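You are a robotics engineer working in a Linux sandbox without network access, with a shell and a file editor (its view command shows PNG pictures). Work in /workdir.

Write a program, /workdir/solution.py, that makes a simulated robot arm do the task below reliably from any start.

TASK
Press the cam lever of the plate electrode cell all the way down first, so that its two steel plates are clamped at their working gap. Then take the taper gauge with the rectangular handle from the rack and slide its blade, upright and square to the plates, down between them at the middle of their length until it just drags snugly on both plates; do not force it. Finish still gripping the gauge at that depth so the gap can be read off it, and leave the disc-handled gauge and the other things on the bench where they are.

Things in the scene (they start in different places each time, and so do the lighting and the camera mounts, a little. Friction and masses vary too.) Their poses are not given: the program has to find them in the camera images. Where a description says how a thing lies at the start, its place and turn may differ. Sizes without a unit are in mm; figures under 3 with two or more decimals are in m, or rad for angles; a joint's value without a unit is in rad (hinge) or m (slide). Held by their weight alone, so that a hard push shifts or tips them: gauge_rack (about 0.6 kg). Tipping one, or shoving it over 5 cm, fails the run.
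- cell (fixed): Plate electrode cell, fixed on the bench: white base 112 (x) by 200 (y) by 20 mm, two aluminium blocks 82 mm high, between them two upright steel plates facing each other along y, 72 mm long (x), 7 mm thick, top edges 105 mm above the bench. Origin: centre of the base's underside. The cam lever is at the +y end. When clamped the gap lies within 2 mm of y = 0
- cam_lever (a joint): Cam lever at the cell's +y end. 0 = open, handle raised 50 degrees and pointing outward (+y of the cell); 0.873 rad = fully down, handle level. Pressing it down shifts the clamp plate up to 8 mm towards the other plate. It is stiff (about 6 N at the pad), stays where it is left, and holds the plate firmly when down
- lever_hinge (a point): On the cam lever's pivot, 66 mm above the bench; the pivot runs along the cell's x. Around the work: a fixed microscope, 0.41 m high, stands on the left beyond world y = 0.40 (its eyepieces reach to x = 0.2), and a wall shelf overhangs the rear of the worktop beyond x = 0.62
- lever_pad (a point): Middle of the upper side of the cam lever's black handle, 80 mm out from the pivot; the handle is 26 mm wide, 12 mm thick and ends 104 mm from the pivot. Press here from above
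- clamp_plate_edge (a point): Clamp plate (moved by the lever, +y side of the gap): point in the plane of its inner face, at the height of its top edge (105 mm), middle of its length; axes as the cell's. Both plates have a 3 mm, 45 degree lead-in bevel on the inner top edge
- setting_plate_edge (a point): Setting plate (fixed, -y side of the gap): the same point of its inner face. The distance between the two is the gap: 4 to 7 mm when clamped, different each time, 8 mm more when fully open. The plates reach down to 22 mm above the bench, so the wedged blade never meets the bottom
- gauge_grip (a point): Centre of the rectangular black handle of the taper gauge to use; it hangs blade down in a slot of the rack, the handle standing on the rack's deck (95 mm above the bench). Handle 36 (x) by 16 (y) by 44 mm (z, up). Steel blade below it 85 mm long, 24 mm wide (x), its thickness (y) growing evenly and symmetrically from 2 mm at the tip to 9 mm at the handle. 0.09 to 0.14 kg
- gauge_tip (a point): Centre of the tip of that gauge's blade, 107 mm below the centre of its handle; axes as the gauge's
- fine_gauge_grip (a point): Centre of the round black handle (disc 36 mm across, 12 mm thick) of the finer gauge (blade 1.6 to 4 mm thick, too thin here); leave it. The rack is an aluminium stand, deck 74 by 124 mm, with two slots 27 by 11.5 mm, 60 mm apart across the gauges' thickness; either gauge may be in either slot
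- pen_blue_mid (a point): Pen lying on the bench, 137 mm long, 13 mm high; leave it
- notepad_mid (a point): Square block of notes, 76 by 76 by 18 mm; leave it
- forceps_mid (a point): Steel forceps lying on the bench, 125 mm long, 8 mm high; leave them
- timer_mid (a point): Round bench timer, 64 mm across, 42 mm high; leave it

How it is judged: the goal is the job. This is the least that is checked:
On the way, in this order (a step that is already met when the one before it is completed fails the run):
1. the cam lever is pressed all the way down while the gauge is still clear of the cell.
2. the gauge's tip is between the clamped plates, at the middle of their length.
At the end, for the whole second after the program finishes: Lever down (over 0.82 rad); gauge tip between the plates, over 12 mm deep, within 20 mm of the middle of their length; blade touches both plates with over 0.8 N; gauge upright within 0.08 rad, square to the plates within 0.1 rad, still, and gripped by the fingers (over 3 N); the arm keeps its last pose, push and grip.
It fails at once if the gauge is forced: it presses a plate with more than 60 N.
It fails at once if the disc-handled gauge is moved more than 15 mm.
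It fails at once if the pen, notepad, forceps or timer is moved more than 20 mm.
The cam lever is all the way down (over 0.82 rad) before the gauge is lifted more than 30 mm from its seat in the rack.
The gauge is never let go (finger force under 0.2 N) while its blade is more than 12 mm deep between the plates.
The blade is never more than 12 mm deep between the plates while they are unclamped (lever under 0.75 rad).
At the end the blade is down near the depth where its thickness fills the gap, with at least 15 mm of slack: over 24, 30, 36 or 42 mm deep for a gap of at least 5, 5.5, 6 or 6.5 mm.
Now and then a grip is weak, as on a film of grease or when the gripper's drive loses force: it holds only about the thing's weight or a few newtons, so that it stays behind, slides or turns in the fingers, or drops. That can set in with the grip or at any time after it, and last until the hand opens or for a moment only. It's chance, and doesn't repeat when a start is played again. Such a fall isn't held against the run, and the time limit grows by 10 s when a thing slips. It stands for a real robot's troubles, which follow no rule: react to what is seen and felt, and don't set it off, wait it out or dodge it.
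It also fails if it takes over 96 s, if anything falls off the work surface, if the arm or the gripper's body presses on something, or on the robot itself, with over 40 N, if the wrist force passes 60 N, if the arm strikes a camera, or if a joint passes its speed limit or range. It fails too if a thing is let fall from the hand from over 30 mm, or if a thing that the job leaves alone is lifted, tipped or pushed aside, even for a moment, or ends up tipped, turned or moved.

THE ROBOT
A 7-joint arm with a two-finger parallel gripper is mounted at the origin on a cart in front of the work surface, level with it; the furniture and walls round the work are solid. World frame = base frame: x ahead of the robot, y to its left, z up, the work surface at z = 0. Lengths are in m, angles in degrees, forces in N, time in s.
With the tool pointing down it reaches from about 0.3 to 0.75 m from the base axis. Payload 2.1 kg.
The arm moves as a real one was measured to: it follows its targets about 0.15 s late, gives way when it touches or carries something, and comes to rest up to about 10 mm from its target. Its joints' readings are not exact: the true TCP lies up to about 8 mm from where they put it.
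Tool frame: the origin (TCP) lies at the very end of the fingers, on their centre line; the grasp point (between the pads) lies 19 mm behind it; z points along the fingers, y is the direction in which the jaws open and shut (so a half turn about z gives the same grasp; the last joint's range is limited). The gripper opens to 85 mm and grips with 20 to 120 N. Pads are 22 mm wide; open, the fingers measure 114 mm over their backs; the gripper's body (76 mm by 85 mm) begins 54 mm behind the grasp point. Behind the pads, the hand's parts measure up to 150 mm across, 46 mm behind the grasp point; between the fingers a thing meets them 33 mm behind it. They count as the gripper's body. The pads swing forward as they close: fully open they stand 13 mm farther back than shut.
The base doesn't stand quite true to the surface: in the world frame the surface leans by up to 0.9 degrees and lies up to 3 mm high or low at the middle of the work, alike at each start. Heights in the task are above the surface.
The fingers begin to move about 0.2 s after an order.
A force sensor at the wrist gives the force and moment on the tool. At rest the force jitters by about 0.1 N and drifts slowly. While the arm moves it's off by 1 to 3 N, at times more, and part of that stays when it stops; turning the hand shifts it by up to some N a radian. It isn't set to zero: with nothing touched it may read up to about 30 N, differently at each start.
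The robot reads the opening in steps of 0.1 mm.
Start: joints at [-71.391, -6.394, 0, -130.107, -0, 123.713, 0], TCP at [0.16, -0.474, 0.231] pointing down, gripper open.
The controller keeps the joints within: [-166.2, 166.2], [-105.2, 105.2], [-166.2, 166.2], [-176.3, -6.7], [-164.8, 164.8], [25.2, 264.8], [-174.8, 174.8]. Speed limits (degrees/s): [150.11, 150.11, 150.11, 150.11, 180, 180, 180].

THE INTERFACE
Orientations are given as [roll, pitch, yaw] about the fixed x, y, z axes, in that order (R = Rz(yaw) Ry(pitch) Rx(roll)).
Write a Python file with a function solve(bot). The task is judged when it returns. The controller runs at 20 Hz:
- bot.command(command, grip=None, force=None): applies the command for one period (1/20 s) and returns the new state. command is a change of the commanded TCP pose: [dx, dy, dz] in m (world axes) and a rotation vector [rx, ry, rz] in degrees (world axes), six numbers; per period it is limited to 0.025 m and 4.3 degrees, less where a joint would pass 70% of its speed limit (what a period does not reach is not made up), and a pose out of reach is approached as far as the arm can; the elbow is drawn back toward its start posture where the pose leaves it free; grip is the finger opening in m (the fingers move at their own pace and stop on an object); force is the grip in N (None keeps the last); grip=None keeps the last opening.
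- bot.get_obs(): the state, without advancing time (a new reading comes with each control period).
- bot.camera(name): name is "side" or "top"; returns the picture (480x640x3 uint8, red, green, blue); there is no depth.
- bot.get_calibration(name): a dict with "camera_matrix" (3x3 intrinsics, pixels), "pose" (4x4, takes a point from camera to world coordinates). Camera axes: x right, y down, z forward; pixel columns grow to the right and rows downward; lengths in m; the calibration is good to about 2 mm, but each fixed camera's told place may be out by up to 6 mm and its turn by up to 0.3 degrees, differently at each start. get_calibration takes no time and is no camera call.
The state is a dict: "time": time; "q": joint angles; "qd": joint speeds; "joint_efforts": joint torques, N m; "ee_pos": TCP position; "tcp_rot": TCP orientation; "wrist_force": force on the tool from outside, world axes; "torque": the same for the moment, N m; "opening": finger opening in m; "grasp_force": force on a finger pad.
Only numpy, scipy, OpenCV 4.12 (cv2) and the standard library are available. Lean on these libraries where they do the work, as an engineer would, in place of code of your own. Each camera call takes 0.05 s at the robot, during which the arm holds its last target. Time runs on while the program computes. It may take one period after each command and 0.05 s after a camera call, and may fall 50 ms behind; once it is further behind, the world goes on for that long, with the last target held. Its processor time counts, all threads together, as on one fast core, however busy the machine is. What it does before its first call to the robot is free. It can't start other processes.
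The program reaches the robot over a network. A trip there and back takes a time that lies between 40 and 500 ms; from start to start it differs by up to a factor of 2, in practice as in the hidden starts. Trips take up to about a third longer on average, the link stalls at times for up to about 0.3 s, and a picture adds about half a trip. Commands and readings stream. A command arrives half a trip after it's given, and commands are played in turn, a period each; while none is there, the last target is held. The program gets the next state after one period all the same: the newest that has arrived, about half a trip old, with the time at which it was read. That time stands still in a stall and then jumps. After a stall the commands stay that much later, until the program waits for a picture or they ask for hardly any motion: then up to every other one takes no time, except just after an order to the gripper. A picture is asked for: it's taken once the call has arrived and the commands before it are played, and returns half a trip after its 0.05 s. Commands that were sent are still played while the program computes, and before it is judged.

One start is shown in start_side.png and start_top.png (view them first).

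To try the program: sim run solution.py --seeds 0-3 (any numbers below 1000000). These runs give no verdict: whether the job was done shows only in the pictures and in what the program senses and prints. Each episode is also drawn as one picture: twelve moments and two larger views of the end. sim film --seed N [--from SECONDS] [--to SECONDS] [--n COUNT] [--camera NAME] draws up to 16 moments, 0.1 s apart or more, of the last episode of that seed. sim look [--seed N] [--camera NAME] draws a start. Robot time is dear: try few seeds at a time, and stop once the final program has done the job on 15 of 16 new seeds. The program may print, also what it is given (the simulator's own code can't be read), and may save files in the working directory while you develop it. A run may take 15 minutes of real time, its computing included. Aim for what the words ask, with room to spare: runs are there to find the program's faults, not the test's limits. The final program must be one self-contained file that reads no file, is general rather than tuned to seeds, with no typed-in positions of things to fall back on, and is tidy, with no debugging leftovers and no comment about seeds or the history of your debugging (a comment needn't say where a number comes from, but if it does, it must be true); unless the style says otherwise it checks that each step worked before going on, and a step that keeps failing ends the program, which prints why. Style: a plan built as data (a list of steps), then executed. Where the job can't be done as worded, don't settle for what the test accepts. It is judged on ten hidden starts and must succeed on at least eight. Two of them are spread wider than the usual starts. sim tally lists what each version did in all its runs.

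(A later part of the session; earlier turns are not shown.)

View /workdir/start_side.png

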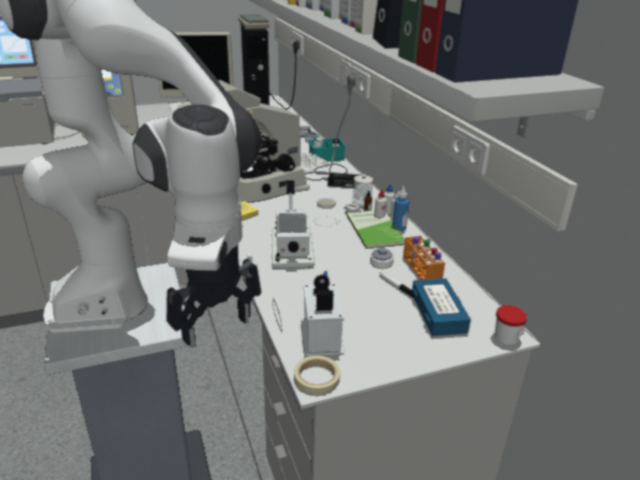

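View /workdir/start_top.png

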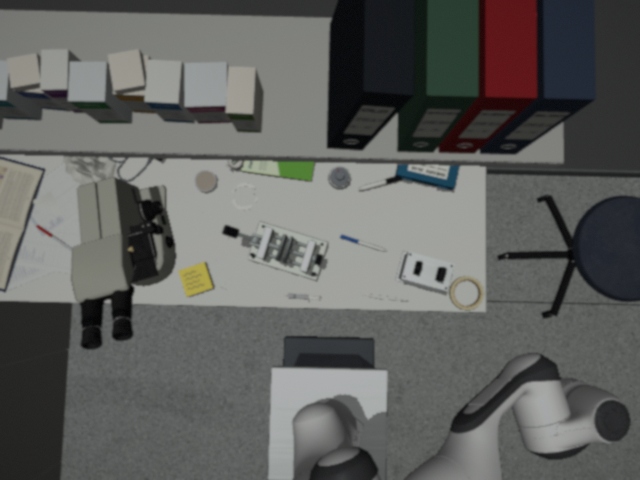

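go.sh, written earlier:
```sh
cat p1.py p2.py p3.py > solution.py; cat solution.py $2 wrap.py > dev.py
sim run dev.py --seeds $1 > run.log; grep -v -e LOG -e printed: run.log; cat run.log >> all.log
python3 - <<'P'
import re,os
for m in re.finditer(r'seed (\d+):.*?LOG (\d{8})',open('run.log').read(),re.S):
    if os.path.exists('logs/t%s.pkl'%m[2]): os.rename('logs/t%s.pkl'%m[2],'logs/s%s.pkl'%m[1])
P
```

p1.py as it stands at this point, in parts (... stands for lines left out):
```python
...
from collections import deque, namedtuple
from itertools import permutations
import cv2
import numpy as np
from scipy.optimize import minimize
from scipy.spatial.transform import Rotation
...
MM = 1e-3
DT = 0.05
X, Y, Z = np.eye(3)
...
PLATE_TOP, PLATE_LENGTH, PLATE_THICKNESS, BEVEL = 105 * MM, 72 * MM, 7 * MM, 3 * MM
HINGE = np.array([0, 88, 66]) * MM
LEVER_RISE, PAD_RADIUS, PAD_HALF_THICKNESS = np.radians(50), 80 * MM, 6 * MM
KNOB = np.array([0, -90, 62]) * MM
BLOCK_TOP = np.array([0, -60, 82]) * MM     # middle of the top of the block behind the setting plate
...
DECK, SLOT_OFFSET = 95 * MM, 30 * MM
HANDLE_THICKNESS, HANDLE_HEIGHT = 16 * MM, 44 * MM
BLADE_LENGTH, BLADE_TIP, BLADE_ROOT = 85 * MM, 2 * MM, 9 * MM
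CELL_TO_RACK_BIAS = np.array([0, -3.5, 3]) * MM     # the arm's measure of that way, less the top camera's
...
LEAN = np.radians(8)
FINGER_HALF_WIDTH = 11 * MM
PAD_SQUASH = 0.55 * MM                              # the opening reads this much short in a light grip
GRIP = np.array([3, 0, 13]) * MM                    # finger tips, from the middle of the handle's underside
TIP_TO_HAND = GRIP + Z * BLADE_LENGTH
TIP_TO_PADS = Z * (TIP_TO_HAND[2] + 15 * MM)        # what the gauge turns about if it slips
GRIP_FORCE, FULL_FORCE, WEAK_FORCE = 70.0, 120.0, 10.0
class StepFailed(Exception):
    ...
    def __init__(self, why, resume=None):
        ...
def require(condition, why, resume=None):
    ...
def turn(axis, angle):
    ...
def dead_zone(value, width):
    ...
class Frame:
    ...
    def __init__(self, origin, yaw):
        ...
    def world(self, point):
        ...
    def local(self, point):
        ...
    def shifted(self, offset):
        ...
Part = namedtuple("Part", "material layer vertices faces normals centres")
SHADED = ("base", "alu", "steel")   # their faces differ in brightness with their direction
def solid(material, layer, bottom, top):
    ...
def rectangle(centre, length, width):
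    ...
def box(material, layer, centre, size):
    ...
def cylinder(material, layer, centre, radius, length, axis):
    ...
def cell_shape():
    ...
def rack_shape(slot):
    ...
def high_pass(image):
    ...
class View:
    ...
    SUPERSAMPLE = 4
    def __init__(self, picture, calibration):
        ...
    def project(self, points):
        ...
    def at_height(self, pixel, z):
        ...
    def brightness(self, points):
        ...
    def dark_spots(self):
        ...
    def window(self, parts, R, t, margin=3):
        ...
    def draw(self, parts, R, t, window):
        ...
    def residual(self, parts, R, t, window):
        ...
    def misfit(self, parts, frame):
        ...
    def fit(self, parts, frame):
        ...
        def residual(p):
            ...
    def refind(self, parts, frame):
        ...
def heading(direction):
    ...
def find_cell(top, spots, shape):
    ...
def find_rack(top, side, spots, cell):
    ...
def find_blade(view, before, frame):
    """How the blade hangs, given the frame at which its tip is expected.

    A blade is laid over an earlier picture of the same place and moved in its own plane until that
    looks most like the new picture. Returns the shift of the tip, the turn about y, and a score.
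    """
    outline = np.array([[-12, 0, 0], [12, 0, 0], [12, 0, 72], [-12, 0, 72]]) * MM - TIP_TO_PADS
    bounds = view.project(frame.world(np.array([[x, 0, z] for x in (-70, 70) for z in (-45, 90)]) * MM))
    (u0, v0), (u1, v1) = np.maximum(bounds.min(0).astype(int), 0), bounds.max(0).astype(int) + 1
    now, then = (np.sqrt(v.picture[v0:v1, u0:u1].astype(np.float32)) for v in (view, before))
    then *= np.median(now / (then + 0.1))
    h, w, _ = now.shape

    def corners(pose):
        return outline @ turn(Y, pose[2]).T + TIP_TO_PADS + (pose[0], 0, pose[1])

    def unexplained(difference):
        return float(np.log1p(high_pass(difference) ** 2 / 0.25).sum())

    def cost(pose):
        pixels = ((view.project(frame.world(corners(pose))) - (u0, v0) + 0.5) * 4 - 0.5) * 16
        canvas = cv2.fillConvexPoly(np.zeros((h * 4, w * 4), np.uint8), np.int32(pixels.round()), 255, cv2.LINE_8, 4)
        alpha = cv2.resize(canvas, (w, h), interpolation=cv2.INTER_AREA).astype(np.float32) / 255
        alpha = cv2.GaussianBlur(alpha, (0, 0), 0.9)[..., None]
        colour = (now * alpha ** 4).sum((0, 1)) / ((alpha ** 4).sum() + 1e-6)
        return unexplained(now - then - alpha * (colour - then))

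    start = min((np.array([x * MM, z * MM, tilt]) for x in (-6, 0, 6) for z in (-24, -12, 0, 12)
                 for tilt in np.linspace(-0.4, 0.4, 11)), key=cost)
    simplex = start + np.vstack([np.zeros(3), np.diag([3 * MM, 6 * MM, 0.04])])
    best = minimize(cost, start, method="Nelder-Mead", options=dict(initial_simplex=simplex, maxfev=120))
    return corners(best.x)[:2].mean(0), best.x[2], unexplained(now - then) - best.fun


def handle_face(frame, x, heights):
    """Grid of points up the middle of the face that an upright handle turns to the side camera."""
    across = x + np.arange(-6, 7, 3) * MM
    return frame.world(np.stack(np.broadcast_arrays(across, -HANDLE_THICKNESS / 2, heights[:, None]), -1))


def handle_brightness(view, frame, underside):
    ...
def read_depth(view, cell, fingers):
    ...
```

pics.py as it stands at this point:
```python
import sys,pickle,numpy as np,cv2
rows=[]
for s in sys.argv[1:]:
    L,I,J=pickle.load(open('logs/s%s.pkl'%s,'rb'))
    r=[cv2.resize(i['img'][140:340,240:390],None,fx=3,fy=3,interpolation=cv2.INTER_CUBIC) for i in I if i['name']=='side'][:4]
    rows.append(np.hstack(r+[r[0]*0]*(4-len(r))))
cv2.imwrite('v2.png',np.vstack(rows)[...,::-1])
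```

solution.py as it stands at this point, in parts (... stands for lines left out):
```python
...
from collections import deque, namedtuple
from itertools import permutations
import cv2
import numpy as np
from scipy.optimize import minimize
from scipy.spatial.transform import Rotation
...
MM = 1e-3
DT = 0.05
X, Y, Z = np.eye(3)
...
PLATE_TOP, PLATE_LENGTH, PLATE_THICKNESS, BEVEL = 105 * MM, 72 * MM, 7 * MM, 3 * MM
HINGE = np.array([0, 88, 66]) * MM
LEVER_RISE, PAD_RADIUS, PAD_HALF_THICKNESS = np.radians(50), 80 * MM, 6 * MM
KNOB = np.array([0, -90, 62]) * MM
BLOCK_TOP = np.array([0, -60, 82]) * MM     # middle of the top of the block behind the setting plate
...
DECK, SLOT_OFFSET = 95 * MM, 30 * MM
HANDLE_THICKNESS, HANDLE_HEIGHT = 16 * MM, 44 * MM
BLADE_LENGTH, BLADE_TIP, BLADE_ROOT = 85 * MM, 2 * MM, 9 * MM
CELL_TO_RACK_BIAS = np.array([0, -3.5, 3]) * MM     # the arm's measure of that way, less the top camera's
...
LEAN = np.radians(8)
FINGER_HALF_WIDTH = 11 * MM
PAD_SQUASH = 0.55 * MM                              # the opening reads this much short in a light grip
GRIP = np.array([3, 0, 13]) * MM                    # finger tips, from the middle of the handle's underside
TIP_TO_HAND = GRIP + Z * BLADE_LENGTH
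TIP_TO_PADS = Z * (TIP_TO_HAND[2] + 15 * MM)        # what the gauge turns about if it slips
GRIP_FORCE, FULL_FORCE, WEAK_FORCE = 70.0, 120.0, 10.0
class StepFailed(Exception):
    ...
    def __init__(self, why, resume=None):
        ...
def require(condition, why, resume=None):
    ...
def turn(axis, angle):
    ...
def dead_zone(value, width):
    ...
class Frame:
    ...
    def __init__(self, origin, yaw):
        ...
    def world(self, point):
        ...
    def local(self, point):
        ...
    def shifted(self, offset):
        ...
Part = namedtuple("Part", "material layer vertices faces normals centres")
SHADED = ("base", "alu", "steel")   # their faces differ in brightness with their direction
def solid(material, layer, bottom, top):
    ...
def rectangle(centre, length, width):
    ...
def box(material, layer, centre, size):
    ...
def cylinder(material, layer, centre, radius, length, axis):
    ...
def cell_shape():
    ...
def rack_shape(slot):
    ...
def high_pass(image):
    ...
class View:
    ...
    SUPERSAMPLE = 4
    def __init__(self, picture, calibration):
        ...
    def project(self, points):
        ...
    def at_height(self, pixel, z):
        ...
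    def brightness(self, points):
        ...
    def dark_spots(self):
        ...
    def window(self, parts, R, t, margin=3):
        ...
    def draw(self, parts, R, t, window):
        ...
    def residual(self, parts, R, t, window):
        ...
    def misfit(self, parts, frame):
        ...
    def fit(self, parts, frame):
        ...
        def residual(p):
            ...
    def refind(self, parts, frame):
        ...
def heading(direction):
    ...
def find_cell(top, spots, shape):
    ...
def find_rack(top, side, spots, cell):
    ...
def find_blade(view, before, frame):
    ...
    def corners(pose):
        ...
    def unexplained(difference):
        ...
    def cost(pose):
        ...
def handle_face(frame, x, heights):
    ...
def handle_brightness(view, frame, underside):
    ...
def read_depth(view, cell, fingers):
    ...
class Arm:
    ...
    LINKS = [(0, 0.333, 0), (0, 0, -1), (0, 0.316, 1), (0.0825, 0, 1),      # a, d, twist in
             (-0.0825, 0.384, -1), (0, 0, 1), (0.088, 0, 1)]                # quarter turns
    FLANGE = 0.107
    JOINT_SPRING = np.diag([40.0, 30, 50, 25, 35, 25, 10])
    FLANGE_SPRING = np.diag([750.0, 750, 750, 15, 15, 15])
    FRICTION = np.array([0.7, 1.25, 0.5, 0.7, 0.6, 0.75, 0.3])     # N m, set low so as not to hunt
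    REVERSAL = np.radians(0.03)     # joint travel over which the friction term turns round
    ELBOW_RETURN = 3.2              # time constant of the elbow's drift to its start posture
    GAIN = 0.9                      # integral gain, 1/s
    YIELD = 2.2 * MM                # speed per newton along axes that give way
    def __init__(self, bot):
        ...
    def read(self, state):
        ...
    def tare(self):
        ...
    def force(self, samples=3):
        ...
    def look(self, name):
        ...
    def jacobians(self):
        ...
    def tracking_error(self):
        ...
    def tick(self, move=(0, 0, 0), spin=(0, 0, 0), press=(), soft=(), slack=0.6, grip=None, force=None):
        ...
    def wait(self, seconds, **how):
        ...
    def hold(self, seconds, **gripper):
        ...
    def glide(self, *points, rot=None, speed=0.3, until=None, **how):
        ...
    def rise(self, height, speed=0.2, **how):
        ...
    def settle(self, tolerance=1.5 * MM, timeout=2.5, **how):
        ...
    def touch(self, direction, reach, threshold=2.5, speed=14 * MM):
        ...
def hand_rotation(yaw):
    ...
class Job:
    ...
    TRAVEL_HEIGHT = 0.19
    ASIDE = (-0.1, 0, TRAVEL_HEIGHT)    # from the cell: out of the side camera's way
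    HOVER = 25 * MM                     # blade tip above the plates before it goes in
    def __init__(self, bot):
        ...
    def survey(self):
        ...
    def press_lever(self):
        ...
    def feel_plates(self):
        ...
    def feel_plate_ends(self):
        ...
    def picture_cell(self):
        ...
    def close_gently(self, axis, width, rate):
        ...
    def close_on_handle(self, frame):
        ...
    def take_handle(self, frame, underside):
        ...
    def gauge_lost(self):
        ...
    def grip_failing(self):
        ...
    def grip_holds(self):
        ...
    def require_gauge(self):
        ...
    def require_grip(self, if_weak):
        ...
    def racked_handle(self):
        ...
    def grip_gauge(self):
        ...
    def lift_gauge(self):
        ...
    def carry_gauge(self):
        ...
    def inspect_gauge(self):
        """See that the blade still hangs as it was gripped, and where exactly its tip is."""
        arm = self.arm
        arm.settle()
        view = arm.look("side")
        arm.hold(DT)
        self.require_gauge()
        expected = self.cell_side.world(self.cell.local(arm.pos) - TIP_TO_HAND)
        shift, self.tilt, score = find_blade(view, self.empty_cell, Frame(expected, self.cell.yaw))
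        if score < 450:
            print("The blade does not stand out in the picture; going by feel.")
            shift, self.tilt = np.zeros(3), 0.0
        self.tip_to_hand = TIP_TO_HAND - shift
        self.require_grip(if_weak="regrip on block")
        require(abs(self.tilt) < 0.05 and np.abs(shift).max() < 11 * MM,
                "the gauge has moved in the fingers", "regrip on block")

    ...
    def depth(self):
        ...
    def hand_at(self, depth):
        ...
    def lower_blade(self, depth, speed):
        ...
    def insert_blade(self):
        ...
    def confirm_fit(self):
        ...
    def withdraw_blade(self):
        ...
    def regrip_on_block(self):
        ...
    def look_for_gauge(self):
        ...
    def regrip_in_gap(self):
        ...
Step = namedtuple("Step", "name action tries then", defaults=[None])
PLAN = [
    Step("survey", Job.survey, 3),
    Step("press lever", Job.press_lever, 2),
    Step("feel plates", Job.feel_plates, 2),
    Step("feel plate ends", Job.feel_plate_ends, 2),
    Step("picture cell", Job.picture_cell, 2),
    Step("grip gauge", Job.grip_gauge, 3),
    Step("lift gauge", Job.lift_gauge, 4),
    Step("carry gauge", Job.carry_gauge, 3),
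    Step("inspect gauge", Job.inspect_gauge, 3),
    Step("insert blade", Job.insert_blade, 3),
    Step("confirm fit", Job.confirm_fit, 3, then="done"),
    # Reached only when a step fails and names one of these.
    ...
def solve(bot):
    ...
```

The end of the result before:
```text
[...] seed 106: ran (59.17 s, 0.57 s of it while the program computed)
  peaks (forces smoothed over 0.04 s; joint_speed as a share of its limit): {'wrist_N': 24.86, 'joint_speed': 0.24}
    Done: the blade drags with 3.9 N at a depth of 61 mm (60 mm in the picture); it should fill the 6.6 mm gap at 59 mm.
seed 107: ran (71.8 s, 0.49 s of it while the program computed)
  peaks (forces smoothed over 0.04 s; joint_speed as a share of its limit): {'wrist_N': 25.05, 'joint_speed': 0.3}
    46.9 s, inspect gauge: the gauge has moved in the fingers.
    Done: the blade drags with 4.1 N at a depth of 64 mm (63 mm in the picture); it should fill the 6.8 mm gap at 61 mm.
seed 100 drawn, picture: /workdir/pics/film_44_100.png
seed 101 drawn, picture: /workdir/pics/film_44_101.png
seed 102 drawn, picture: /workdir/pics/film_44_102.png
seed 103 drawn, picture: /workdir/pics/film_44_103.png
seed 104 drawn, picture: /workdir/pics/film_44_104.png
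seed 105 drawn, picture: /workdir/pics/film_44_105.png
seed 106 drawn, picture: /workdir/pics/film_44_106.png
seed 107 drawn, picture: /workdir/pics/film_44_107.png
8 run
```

```bash
cd /workdir; sim film --seed 103 --from 36 --to 47 --n 4 --camera side; sim film --seed 107 --from 36 --to 47 --n 4 --camera side; sim tally | tail -2; wc -l p?.py; ls -t pics | head -3
```

View /workdir/pics/film_44_103.png

```text
picture: /workdir/pics/part_0_103.png
picture: /workdir/pics/part_1_107.png
version 14, dev.py: 1 runs, on seeds 22; peak wrist force 27 N, highest fall 26 mm, largest shift of a thing to be left alone 0 mm
version 15, solution.py as it stands: 8 runs, on seeds 100-107; peak wrist force 29 N, highest fall 0 mm, largest shift of a thing to be left alone 1 mm
  359 p1.py
  147 p2.py
  348 p3.py
  854 total
part_1_107.png
part_0_103.png
film_44_107.png
```

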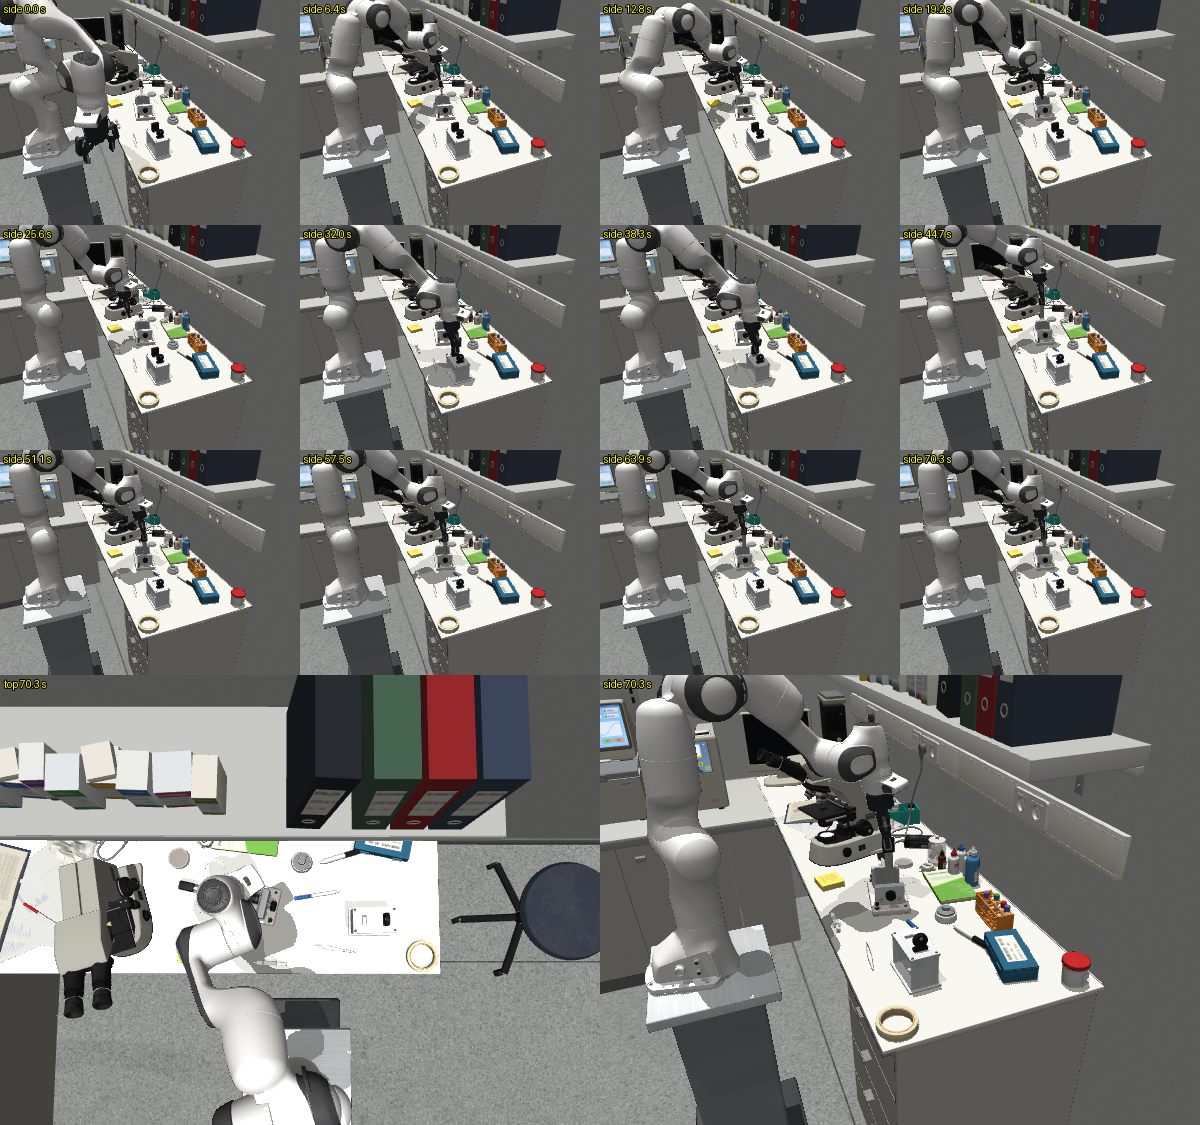

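```bash
cd /workdir; (cat inj_base.py; echo "FAULTS=[]") > inj.py; bash go.sh 103 inj.py | grep -v '> '; bash go.sh 107 inj.py | grep -v '> '; python3 pics.py 103 107
```

View /workdir/v2.png

```text
seed 103: ran (70.49 s, 0.53 s of it while the program computed)
  peaks (forces smoothed over 0.04 s; joint_speed as a share of its limit): {'wrist_N': 25.45, 'joint_speed': 0.3}
    blade [-4.058   0.      0.4457] 4.559011121648187 1178.7344970703125
    47.0 s, inspect gauge: the gauge has moved in the fingers.
    Done: the blade drags with 4.2 N at a depth of 30 mm (27 mm in the picture); it should fill the 4.1 mm gap at 29 mm.
seed 103 drawn, picture: /workdir/pics/film_45_103.png
1 run
seed 107: ran (57.87 s, 0.47 s of it while the program computed)
  peaks (forces smoothed over 0.04 s; joint_speed as a share of its limit): {'wrist_N': 24.24, 'joint_speed': 0.28}
    blade [ 2.128  0.    -0.901] -1.738413078457493 915.25048828125
    Done: the blade drags with 3.7 N at a depth of 62 mm (62 mm in the picture); it should fill the 6.8 mm gap at 61 mm.
seed 107 drawn, picture: /workdir/pics/film_46_107.png
1 run
```

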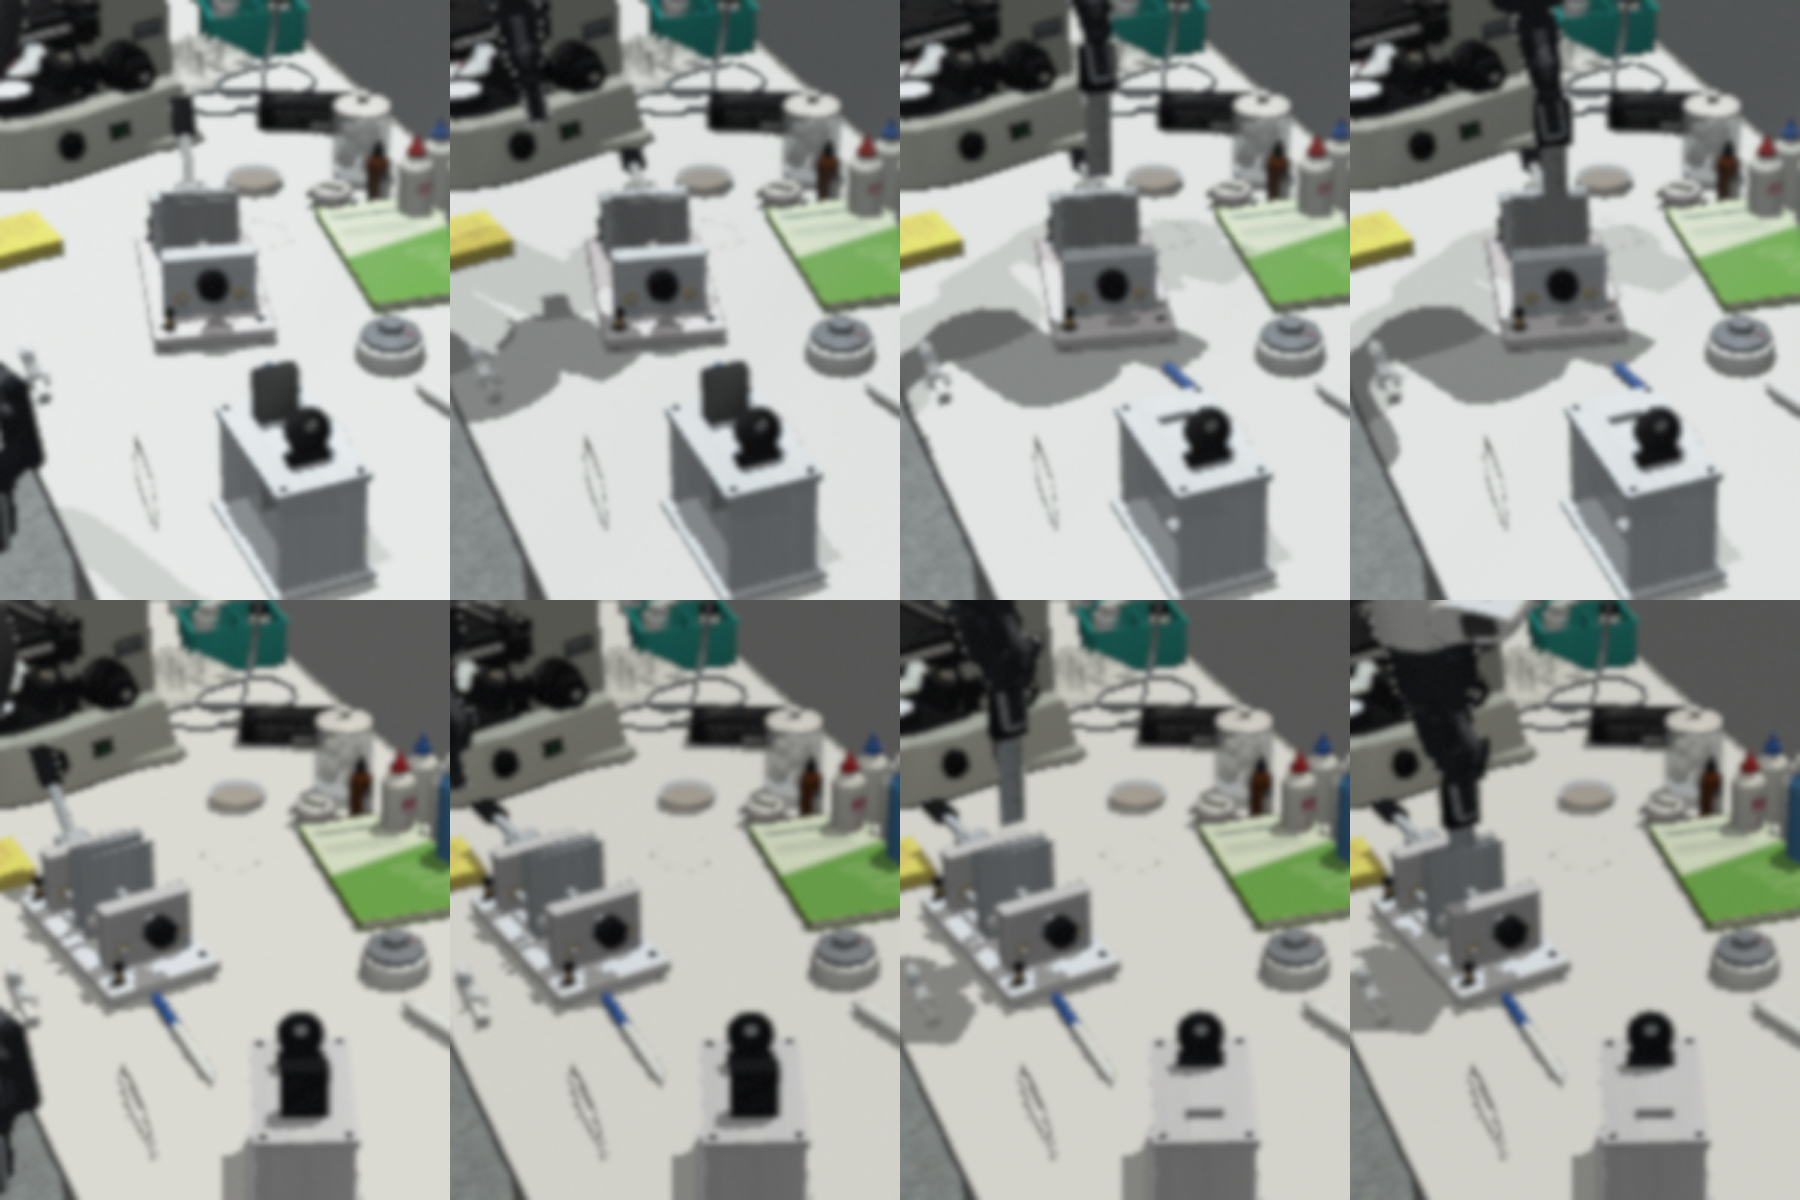

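```bash
cd /workdir; cat > t9.py <<'E'
src=open('p1.py').read()
exec(src.replace("    return corners(best.x)","    global G;G=(cost,corners,best,start)\n    return corners(best.x)"))
import sys,pickle
np.set_printoptions(precision=1,suppress=True,linewidth=200);ims=[]
for s in sys.argv[1:]:
    L,I,J=pickle.load(open('logs/s%s.pkl'%s,'rb'));F={k:Frame(*v) for k,v in J.items() if isinstance(v,tuple)}
    S=[i for i in I if i['name']=='side'];V=[View(i['img'],i['cal']) for i in S]
    o=[l for l in L if l['time']>S[2]['obs']['time']][0];f=Frame(F['cell_side'].world(F['cell'].local(o['ee_pos'])-TIP_TO_HAND),F['cell'].yaw)
    r=find_blade(V[2],V[1],f);cost,corners,best,start=G
    prof=[min(cost([(x+tt*1.3)*MM+best.x[0]-best.x[2]*.075,best.x[1],np.radians(tt)]) for x in np.arange(-4,4.1,.5))-best.fun for tt in range(-6,7)]
    print(s,r[0]*1e3,'%.1f %.0f'%(np.degrees(r[1]),r[2]),np.array(prof).round().astype(int),'pitch',o['tcp_rot'][1].round(1))
    x,z=np.meshgrid(np.arange(-30,30,.25),np.arange(130,-15,-.25));uv=V[2].project(f.world(np.stack([x,0*x,z],-1)*MM)).astype(np.float32)
    im=cv2.remap(V[2].picture,uv[...,0],uv[...,1],cv2.INTER_CUBIC);c=corners(best.x)/MM
    cv2.polylines(im,[np.int32(np.c_[(c[:,0]+30)*4,(130-c[:,2])*4])],True,(255,0,0));ims.append(im)
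cv2.imwrite('v2.png',np.hstack(ims[:7])[...,::-1])
E
python3 t9.py 103 21 107 20 11 23 7 8 9 10 12
```

View /workdir/v2.png

```text
103 [-4.1  0.   0.4] 4.6 1179 [  93   47   -2  -51  -90 -118 -135 -144 -109  -63  -22   20   72] pitch -8.1
21 [-3.8  0.  -2.1] 4.1 1100 [407 336 266 202 146 114  66  49  19   8   4  30  72] pitch -7.9
107 [ 2.1  0.  -0.9] -1.7 915 [ 89  63  43  24   5   0  -4  11  26  40  61  93 130] pitch -7.9
20 [ 8.6  0.  16.1] -3.9 262 [ 9  4  1 -2 -3 -2  0  1  1  5  8  9 11] pitch -7.9
11 [-2.9  0.  -2.2] -0.3 792 [102  77  52  33  19  -1   1   0  10  20  39  60  88] pitch -8.0
23 [ 3.4  0.  -1.4] 0.7 996 [194 147 106  68  34  12   5   5  29  55  84 116 154] pitch -8.2
7 [-1.8  0.  -0.8] 0.5 983 [182 140 102  71  43  30   9   5  15  37  66  90 119] pitch -8.1
8 [0.8 0.  0.5] -0.1 654 [ 37  18   3  -4  -7  -5   2  14  33  51  69  93 117] pitch -7.9
9 [-0.2  0.  -1.6] 0.4 1031 [239 183 130  81  50   5  -6   5   4  25  59 104 156] pitch -8.1
10 [-3.4  0.  -0.5] 1.0 737 [183 150 118  86  55  30  13   0   5  18  38  68 103] pitch -8.0
12 [-1.7  0.  -1.8] 0.9 925 [112  81  50  34  16  12   7   0  35  56  86 114 143] pitch -8.0
```

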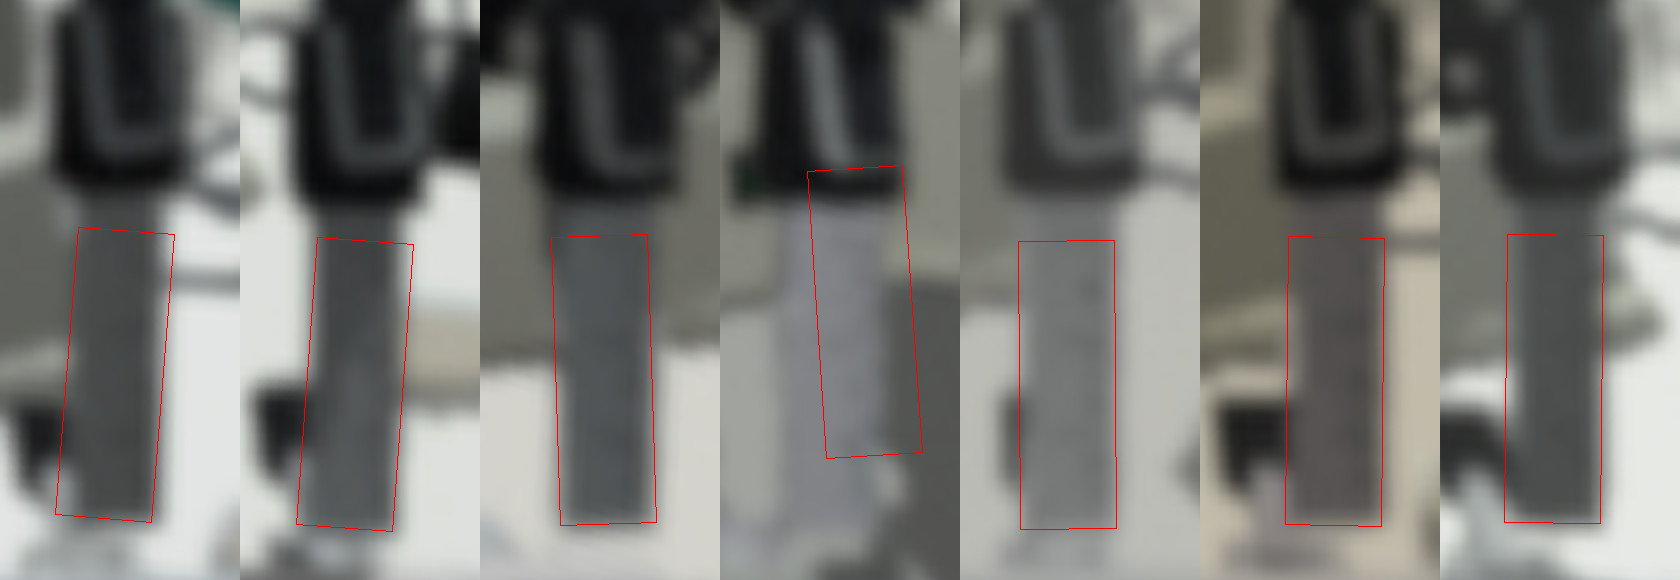

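```bash
cd /workdir; python3 - <<'E'
def sub(s,a,b):
    assert s.count(a)==1,a
    return s.replace(a,b)
s=open('p1.py').read()
s=sub(s,"now, then = (np.sqrt(v.picture[v0:v1, u0:u1].astype(np.float32)) for v in (view, before))","now, then = (v.picture[v0:v1, u0:u1].astype(np.float32) for v in (view, before))")
s=sub(s,"""    def unexplained(difference):
        return float(np.log1p(high_pass(difference) ** 2 / 0.25).sum())""","""    def unexplained(expected):
        return float(np.log1p(high_pass(np.sqrt(now) - np.sqrt(expected)) ** 2 / 0.25).sum())""")
s=sub(s,"return unexplained(now - then - alpha * (colour - then))","return unexplained(alpha * colour + (1 - alpha) * then)")
a=s.index("    start = min((np.array([x * MM");b=s.index("def handle_face")
s=s[:a]+'''    pose = min((np.array([x * MM, z * MM, tilt]) for x in (-6, 0, 6) for z in (-24, -12, 0, 12)
                for tilt in np.linspace(-0.4, 0.4, 11)), key=cost)
    steps = np.array([[0, 0, 0], [2 * MM, 0, 0], [0, 5 * MM, 0], [3 * MM, 0, 0.04]])    # last: about mid-blade
    for size in (1, -1, 0.5):
        pose = minimize(cost, pose, method="Nelder-Mead",
                        options=dict(initial_simplex=pose + size * steps, maxfev=70)).x
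    return corners(pose)[:2].mean(0), pose[2], unexplained(then) - cost(pose)


'''+s[b:]
open('p1.py','w').write(s)
s=open('t9.py').read()
s=s.replace('"    return corners(best.x)","    global G;G=(cost,corners,best,start)\\n    return corners(best.x)"','"    return corners(pose)[:2]","    global G;G=(cost,corners,type(\'B\',(),dict(x=pose,fun=cost(pose))),0)\\n    return corners(pose)[:2]"').replace("r=find_blade(V[2],V[1],f);","import time;t=time.process_time();r=find_blade(V[2],V[1],f);print('%.2fs'%(time.process_time()-t),end=' ');")
open('t9.py','w').write(s)
E
OMP_NUM_THREADS=1 python3 t9.py 103 21 107 20 11 23 7 8 9 10 12 24
```

```text
0.13s 103 [-1.8  0.  -0.1] -0.1 1322 [246 197 143  94  52  23   1  13  40  82 133 176 228] pitch -8.1
0.16s 21 [-3.   0.  -2.2] 2.7 1146 [414 350 280 218 163 112  57  42  15   3  17  66 126] pitch -7.9
0.16s 107 [ 1.5  0.  -1.6] -0.3 958 [110  84  54  34  16   3   5  13  29  55  88 117 152] pitch -7.9
0.15s 20 [ 8.   0.  15.8] -1.4 269 [12  8  5  2  1  2  5  6  5 10 12 14 16] pitch -7.9
0.13s 11 [-3.2  0.  -2.3] 0.2 803 [105  79  55  36  20   4   3   4  13  26  46  67  95] pitch -8.0
0.13s 23 [ 3.9  0.  -1.4] 0.3 1018 [209 159 113  74  38  26   6  11  31  57  87 124 167] pitch -8.2
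0.13s 7 [-1.7  0.  -1.5] 0.3 1016 [195 152 111  79  48   9   8  14  28  48  67  98 123] pitch -8.1
0.14s 8 [1.4 0.  0.3] -1.7 677 [ 52  35  17   5   2   3   8  23  46  57  81 105 126] pitch -7.9
0.14s 9 [-0.8  0.  -1.8] 1.4 1069 [252 200 147  96  64  21   0   6  12  34  76 130 183] pitch -8.1
0.10s 10 [-3.3  0.  -0.5] 0.9 745 [182 150 116  85  54  29  11   1   8  24  48  80 117] pitch -8.0
0.16s 12 [-0.1  0.  -2.4] -0.6 952 [112  82  51  27  10   5  13  22  40  65  88 120 157] pitch -8.0
0.11s 24 [-28.9   0.   29.8] 40.5 -53 [333 336 336 334 332 334 337 335 338 339 341 343 345] pitch -7.9
```

```bash
cd /workdir; sed -i 's/abs(self.tilt) < 0.05 and/abs(self.tilt) < 0.04 and/' p3.py; cat p1.py p2.py p3.py > solution.py; sim run solution.py --seeds 200-207 | tee final2.log | grep -v -e printed: -e drawn
```

```text
seed 200: ran (54.61 s, 0.39 s of it while the program computed)
  peaks (forces smoothed over 0.04 s; joint_speed as a share of its limit): {'wrist_N': 20.89, 'joint_speed': 0.26}
    Done: the blade drags with 4.4 N at a depth of 44 mm (42 mm in the picture); it should fill the 5.3 mm gap at 43 mm.
seed 201: ran (57.08 s, 0.34 s of it while the program computed)
  peaks (forces smoothed over 0.04 s; joint_speed as a share of its limit): {'wrist_N': 24.55, 'joint_speed': 0.24}
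    Done: the blade drags with 5.0 N at a depth of 46 mm (45 mm in the picture); it should fill the 5.4 mm gap at 45 mm.
seed 202: ran (54.91 s, 0.48 s of it while the program computed)
  peaks (forces smoothed over 0.04 s; joint_speed as a share of its limit): {'wrist_N': 25.54, 'joint_speed': 0.25}
    Done: the blade drags with 2.2 N at a depth of 49 mm (46 mm in the picture); it should fill the 5.7 mm gap at 48 mm.
seed 203: ran (57.9 s, 0.49 s of it while the program computed)
  peaks (forces smoothed over 0.04 s; joint_speed as a share of its limit): {'wrist_N': 27.38, 'joint_speed': 0.28}
    Done: the blade drags with 4.2 N at a depth of 50 mm (48 mm in the picture); it should fill the 5.7 mm gap at 48 mm.
seed 204: ran (58.39 s, 0.37 s of it while the program computed)
  peaks (forces smoothed over 0.04 s; joint_speed as a share of its limit): {'wrist_N': 25.08, 'joint_speed': 0.28}
    Done: the blade drags with 4.1 N at a depth of 59 mm (55 mm in the picture); it should fill the 6.2 mm gap at 54 mm.
seed 205: ran (56.88 s, 0.57 s of it while the program computed)
  peaks (forces smoothed over 0.04 s; joint_speed as a share of its limit): {'wrist_N': 25.63, 'joint_speed': 0.37}
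    Done: the blade drags with 4.2 N at a depth of 34 mm (32 mm in the picture); it should fill the 4.5 mm gap at 33 mm.
seed 206: ran (57.37 s, 0.5 s of it while the program computed)
  peaks (forces smoothed over 0.04 s; joint_speed as a share of its limit): {'wrist_N': 30.25, 'joint_speed': 0.28}
    Done: the blade drags with 3.8 N at a depth of 46 mm (45 mm in the picture); it should fill the 5.4 mm gap at 45 mm.
seed 207: ran (57.14 s, 0.62 s of it while the program computed)
  peaks (forces smoothed over 0.04 s; joint_speed as a share of its limit): {'wrist_N': 24.14, 'joint_speed': 0.29}
    Done: the blade drags with 4.3 N at a depth of 47 mm (46 mm in the picture); it should fill the 5.6 mm gap at 46 mm.
8 run
```

```bash
cd /workdir; sim run solution.py --seeds 208-215 | tee final3.log | grep -v -e printed: -e drawn; sim tally | tail -2; python3 - <<'E'
import cv2,glob,numpy as np
T=[];S=[]
for s in range(200,216):
    im=cv2.imread(glob.glob('pics/film_*_%d.png'%s)[0])
    a=cv2.resize(im[820:1010,800:980],None,fx=2.5,fy=2.2,interpolation=cv2.INTER_CUBIC);cv2.putText(a,str(s),(5,25),0,.8,(0,255,255),2);S.append(a)
cv2.imwrite('v2.png',np.vstack([np.hstack(S[i:i+4]) for i in range(0,16,4)]))
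E
```

View /workdir/v2.png

```text
seed 208: ran (60.07 s, 0.34 s of it while the program computed)
  peaks (forces smoothed over 0.04 s; joint_speed as a share of its limit): {'wrist_N': 24.0, 'joint_speed': 0.27}
    34.9 s, grip gauge: the grip is weak.
    Done: the blade drags with 3.9 N at a depth of 35 mm (32 mm in the picture); it should fill the 4.5 mm gap at 33 mm.
seed 209: ran (55.87 s, 0.47 s of it while the program computed)
  peaks (forces smoothed over 0.04 s; joint_speed as a share of its limit): {'wrist_N': 24.88, 'joint_speed': 0.25}
    Done: the blade drags with 4.0 N at a depth of 31 mm (30 mm in the picture); it should fill the 4.4 mm gap at 32 mm.
seed 210: ran (57.58 s, 0.38 s of it while the program computed)
  peaks (forces smoothed over 0.04 s; joint_speed as a share of its limit): {'wrist_N': 22.17, 'joint_speed': 0.29}
    Done: the blade drags with 4.1 N at a depth of 43 mm (42 mm in the picture); it should fill the 5.3 mm gap at 43 mm.
seed 211: ran (64.07 s, 0.38 s of it while the program computed)
  peaks (forces smoothed over 0.04 s; joint_speed as a share of its limit): {'wrist_N': 25.08, 'joint_speed': 0.25}
    36.6 s, grip gauge: the grip is weak.
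    The blade does not stand out in the picture; going by feel.
    Done: the blade drags with 4.0 N at a depth of 55 mm (55 mm in the picture); it should fill the 6.4 mm gap at 56 mm.
seed 212: ran (58.9 s, 0.35 s of it while the program computed)
  peaks (forces smoothed over 0.04 s; joint_speed as a share of its limit): {'wrist_N': 24.55, 'joint_speed': 0.25}
    Done: the blade drags with 4.3 N at a depth of 63 mm (63 mm in the picture); it should fill the 6.8 mm gap at 61 mm.
seed 213: ran (57.11 s, 0.45 s of it while the program computed)
  peaks (forces smoothed over 0.04 s; joint_speed as a share of its limit): {'wrist_N': 22.76, 'joint_speed': 0.29}
    Done: the blade drags with 3.9 N at a depth of 58 mm (57 mm in the picture); it should fill the 6.5 mm gap at 58 mm.
seed 214: ran (56.31 s, 0.38 s of it while the program computed)
  peaks (forces smoothed over 0.04 s; joint_speed as a share of its limit): {'wrist_N': 23.59, 'joint_speed': 0.26}
    Done: the blade drags with 3.8 N at a depth of 62 mm (62 mm in the picture); it should fill the 6.8 mm gap at 61 mm.
seed 215: ran (54.35 s, 0.47 s of it while the program computed)
  peaks (forces smoothed over 0.04 s; joint_speed as a share of its limit): {'wrist_N': 23.61, 'joint_speed': 0.26}
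    Done: the blade drags with 3.7 N at a depth of 29 mm (29 mm in the picture); it should fill the 4.2 mm gap at 30 mm.
8 run
version 16, dev.py: 2 runs, on seeds 103,107; peak wrist force 25 N, highest fall 0 mm, largest shift of a thing to be left alone 0 mm
version 17, solution.py as it stands: 16 runs, on seeds 200-215; peak wrist force 30 N, highest fall 0 mm, largest shift of a thing to be left alone 1 mm
```

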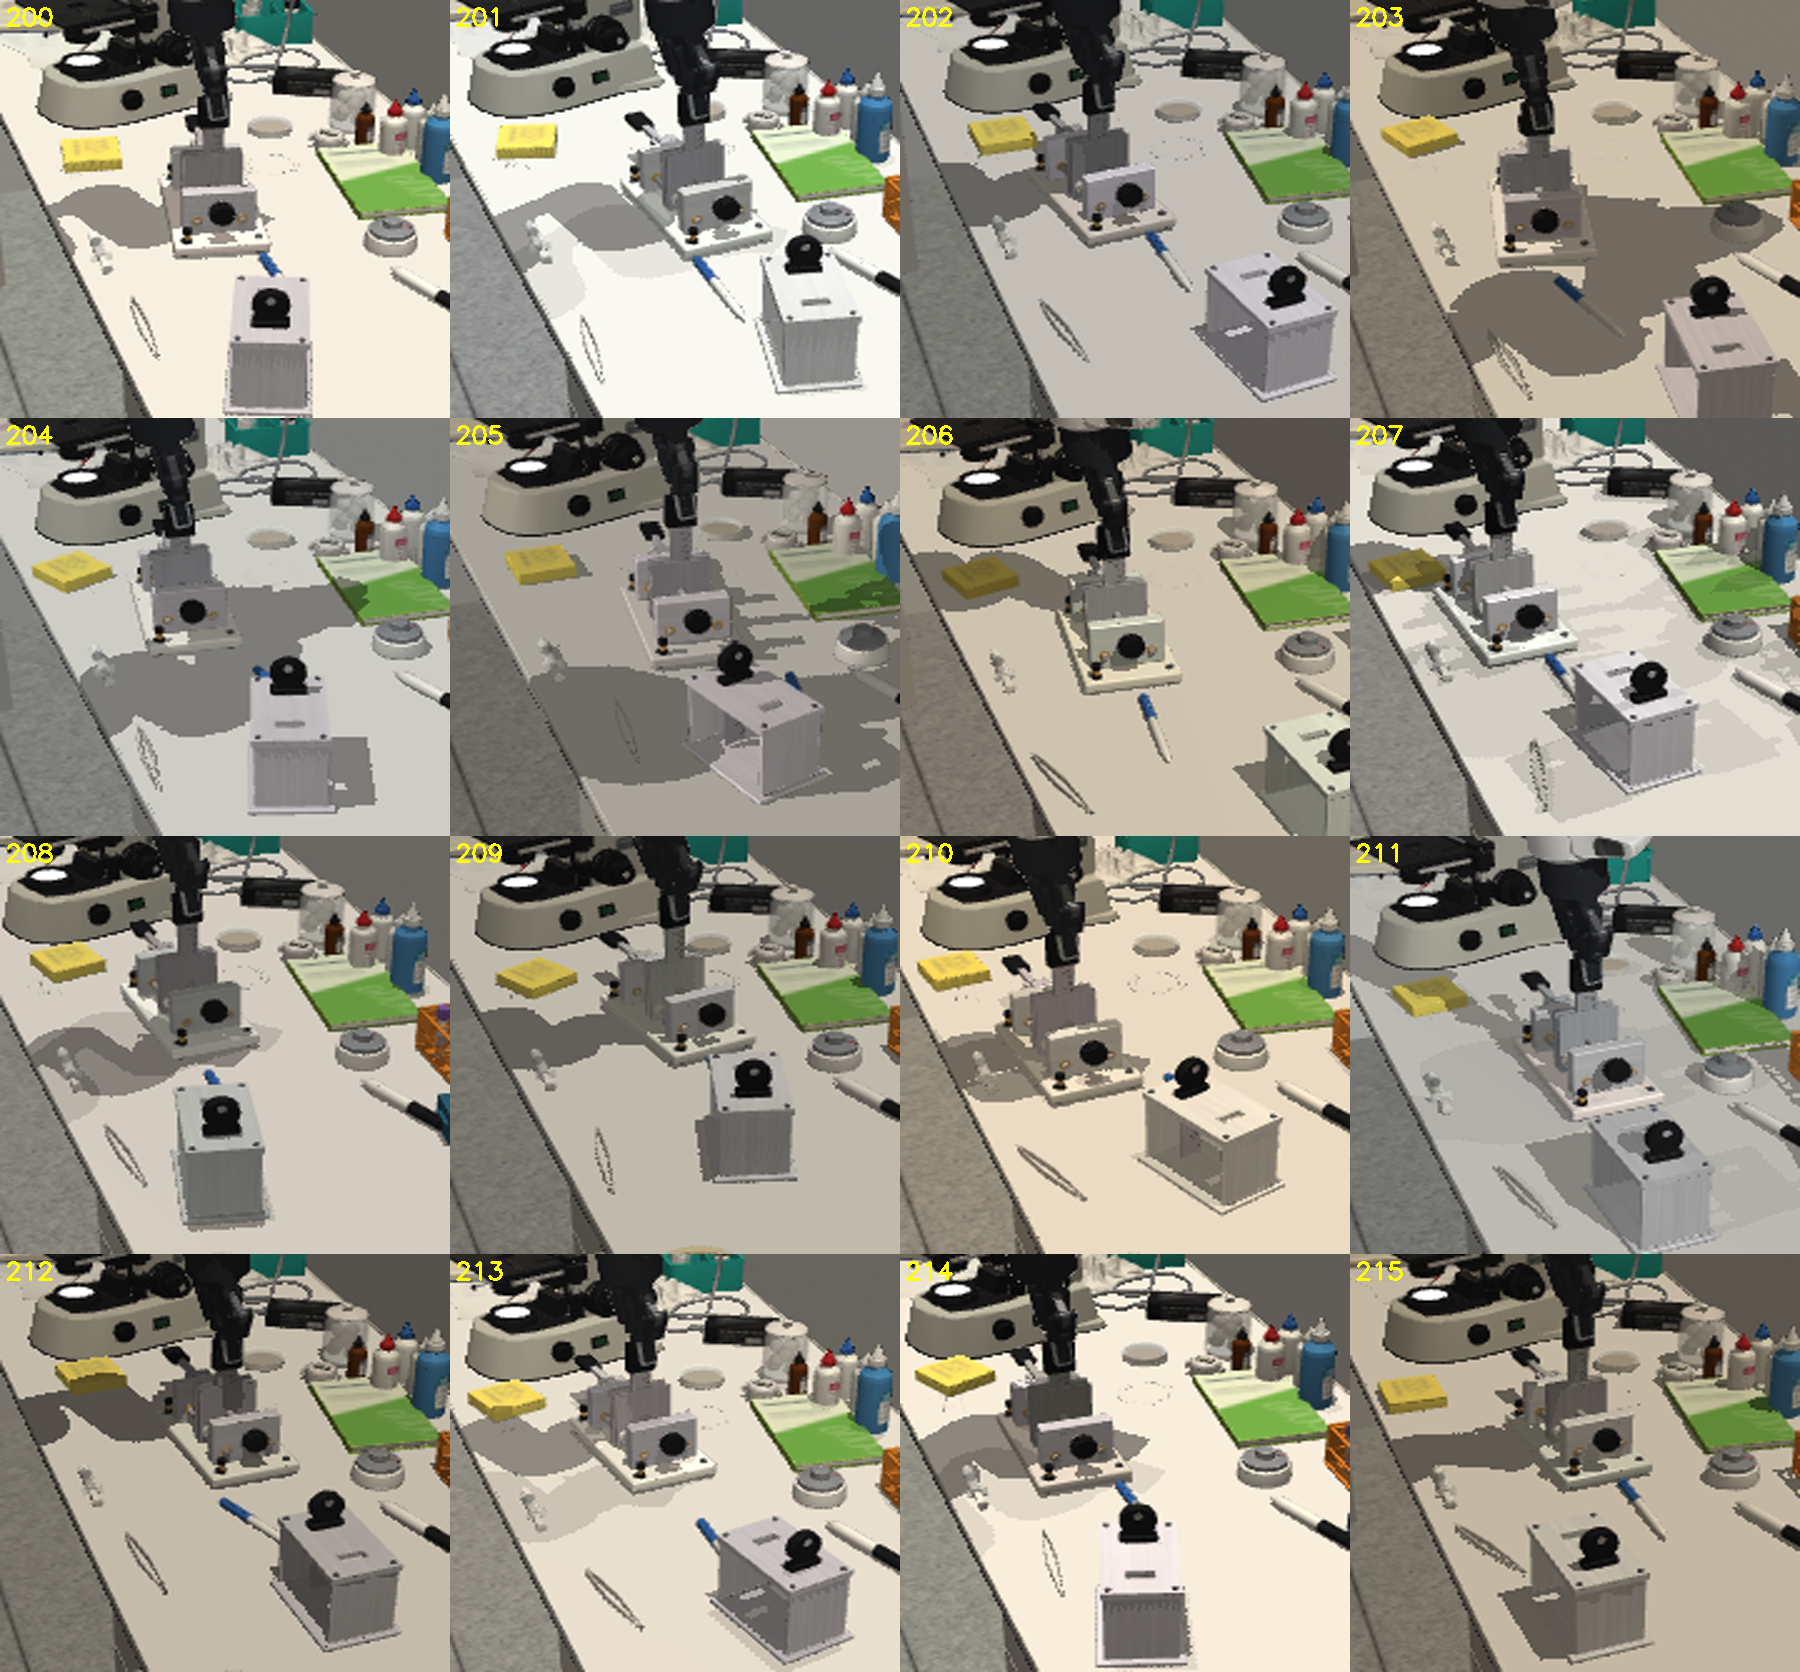

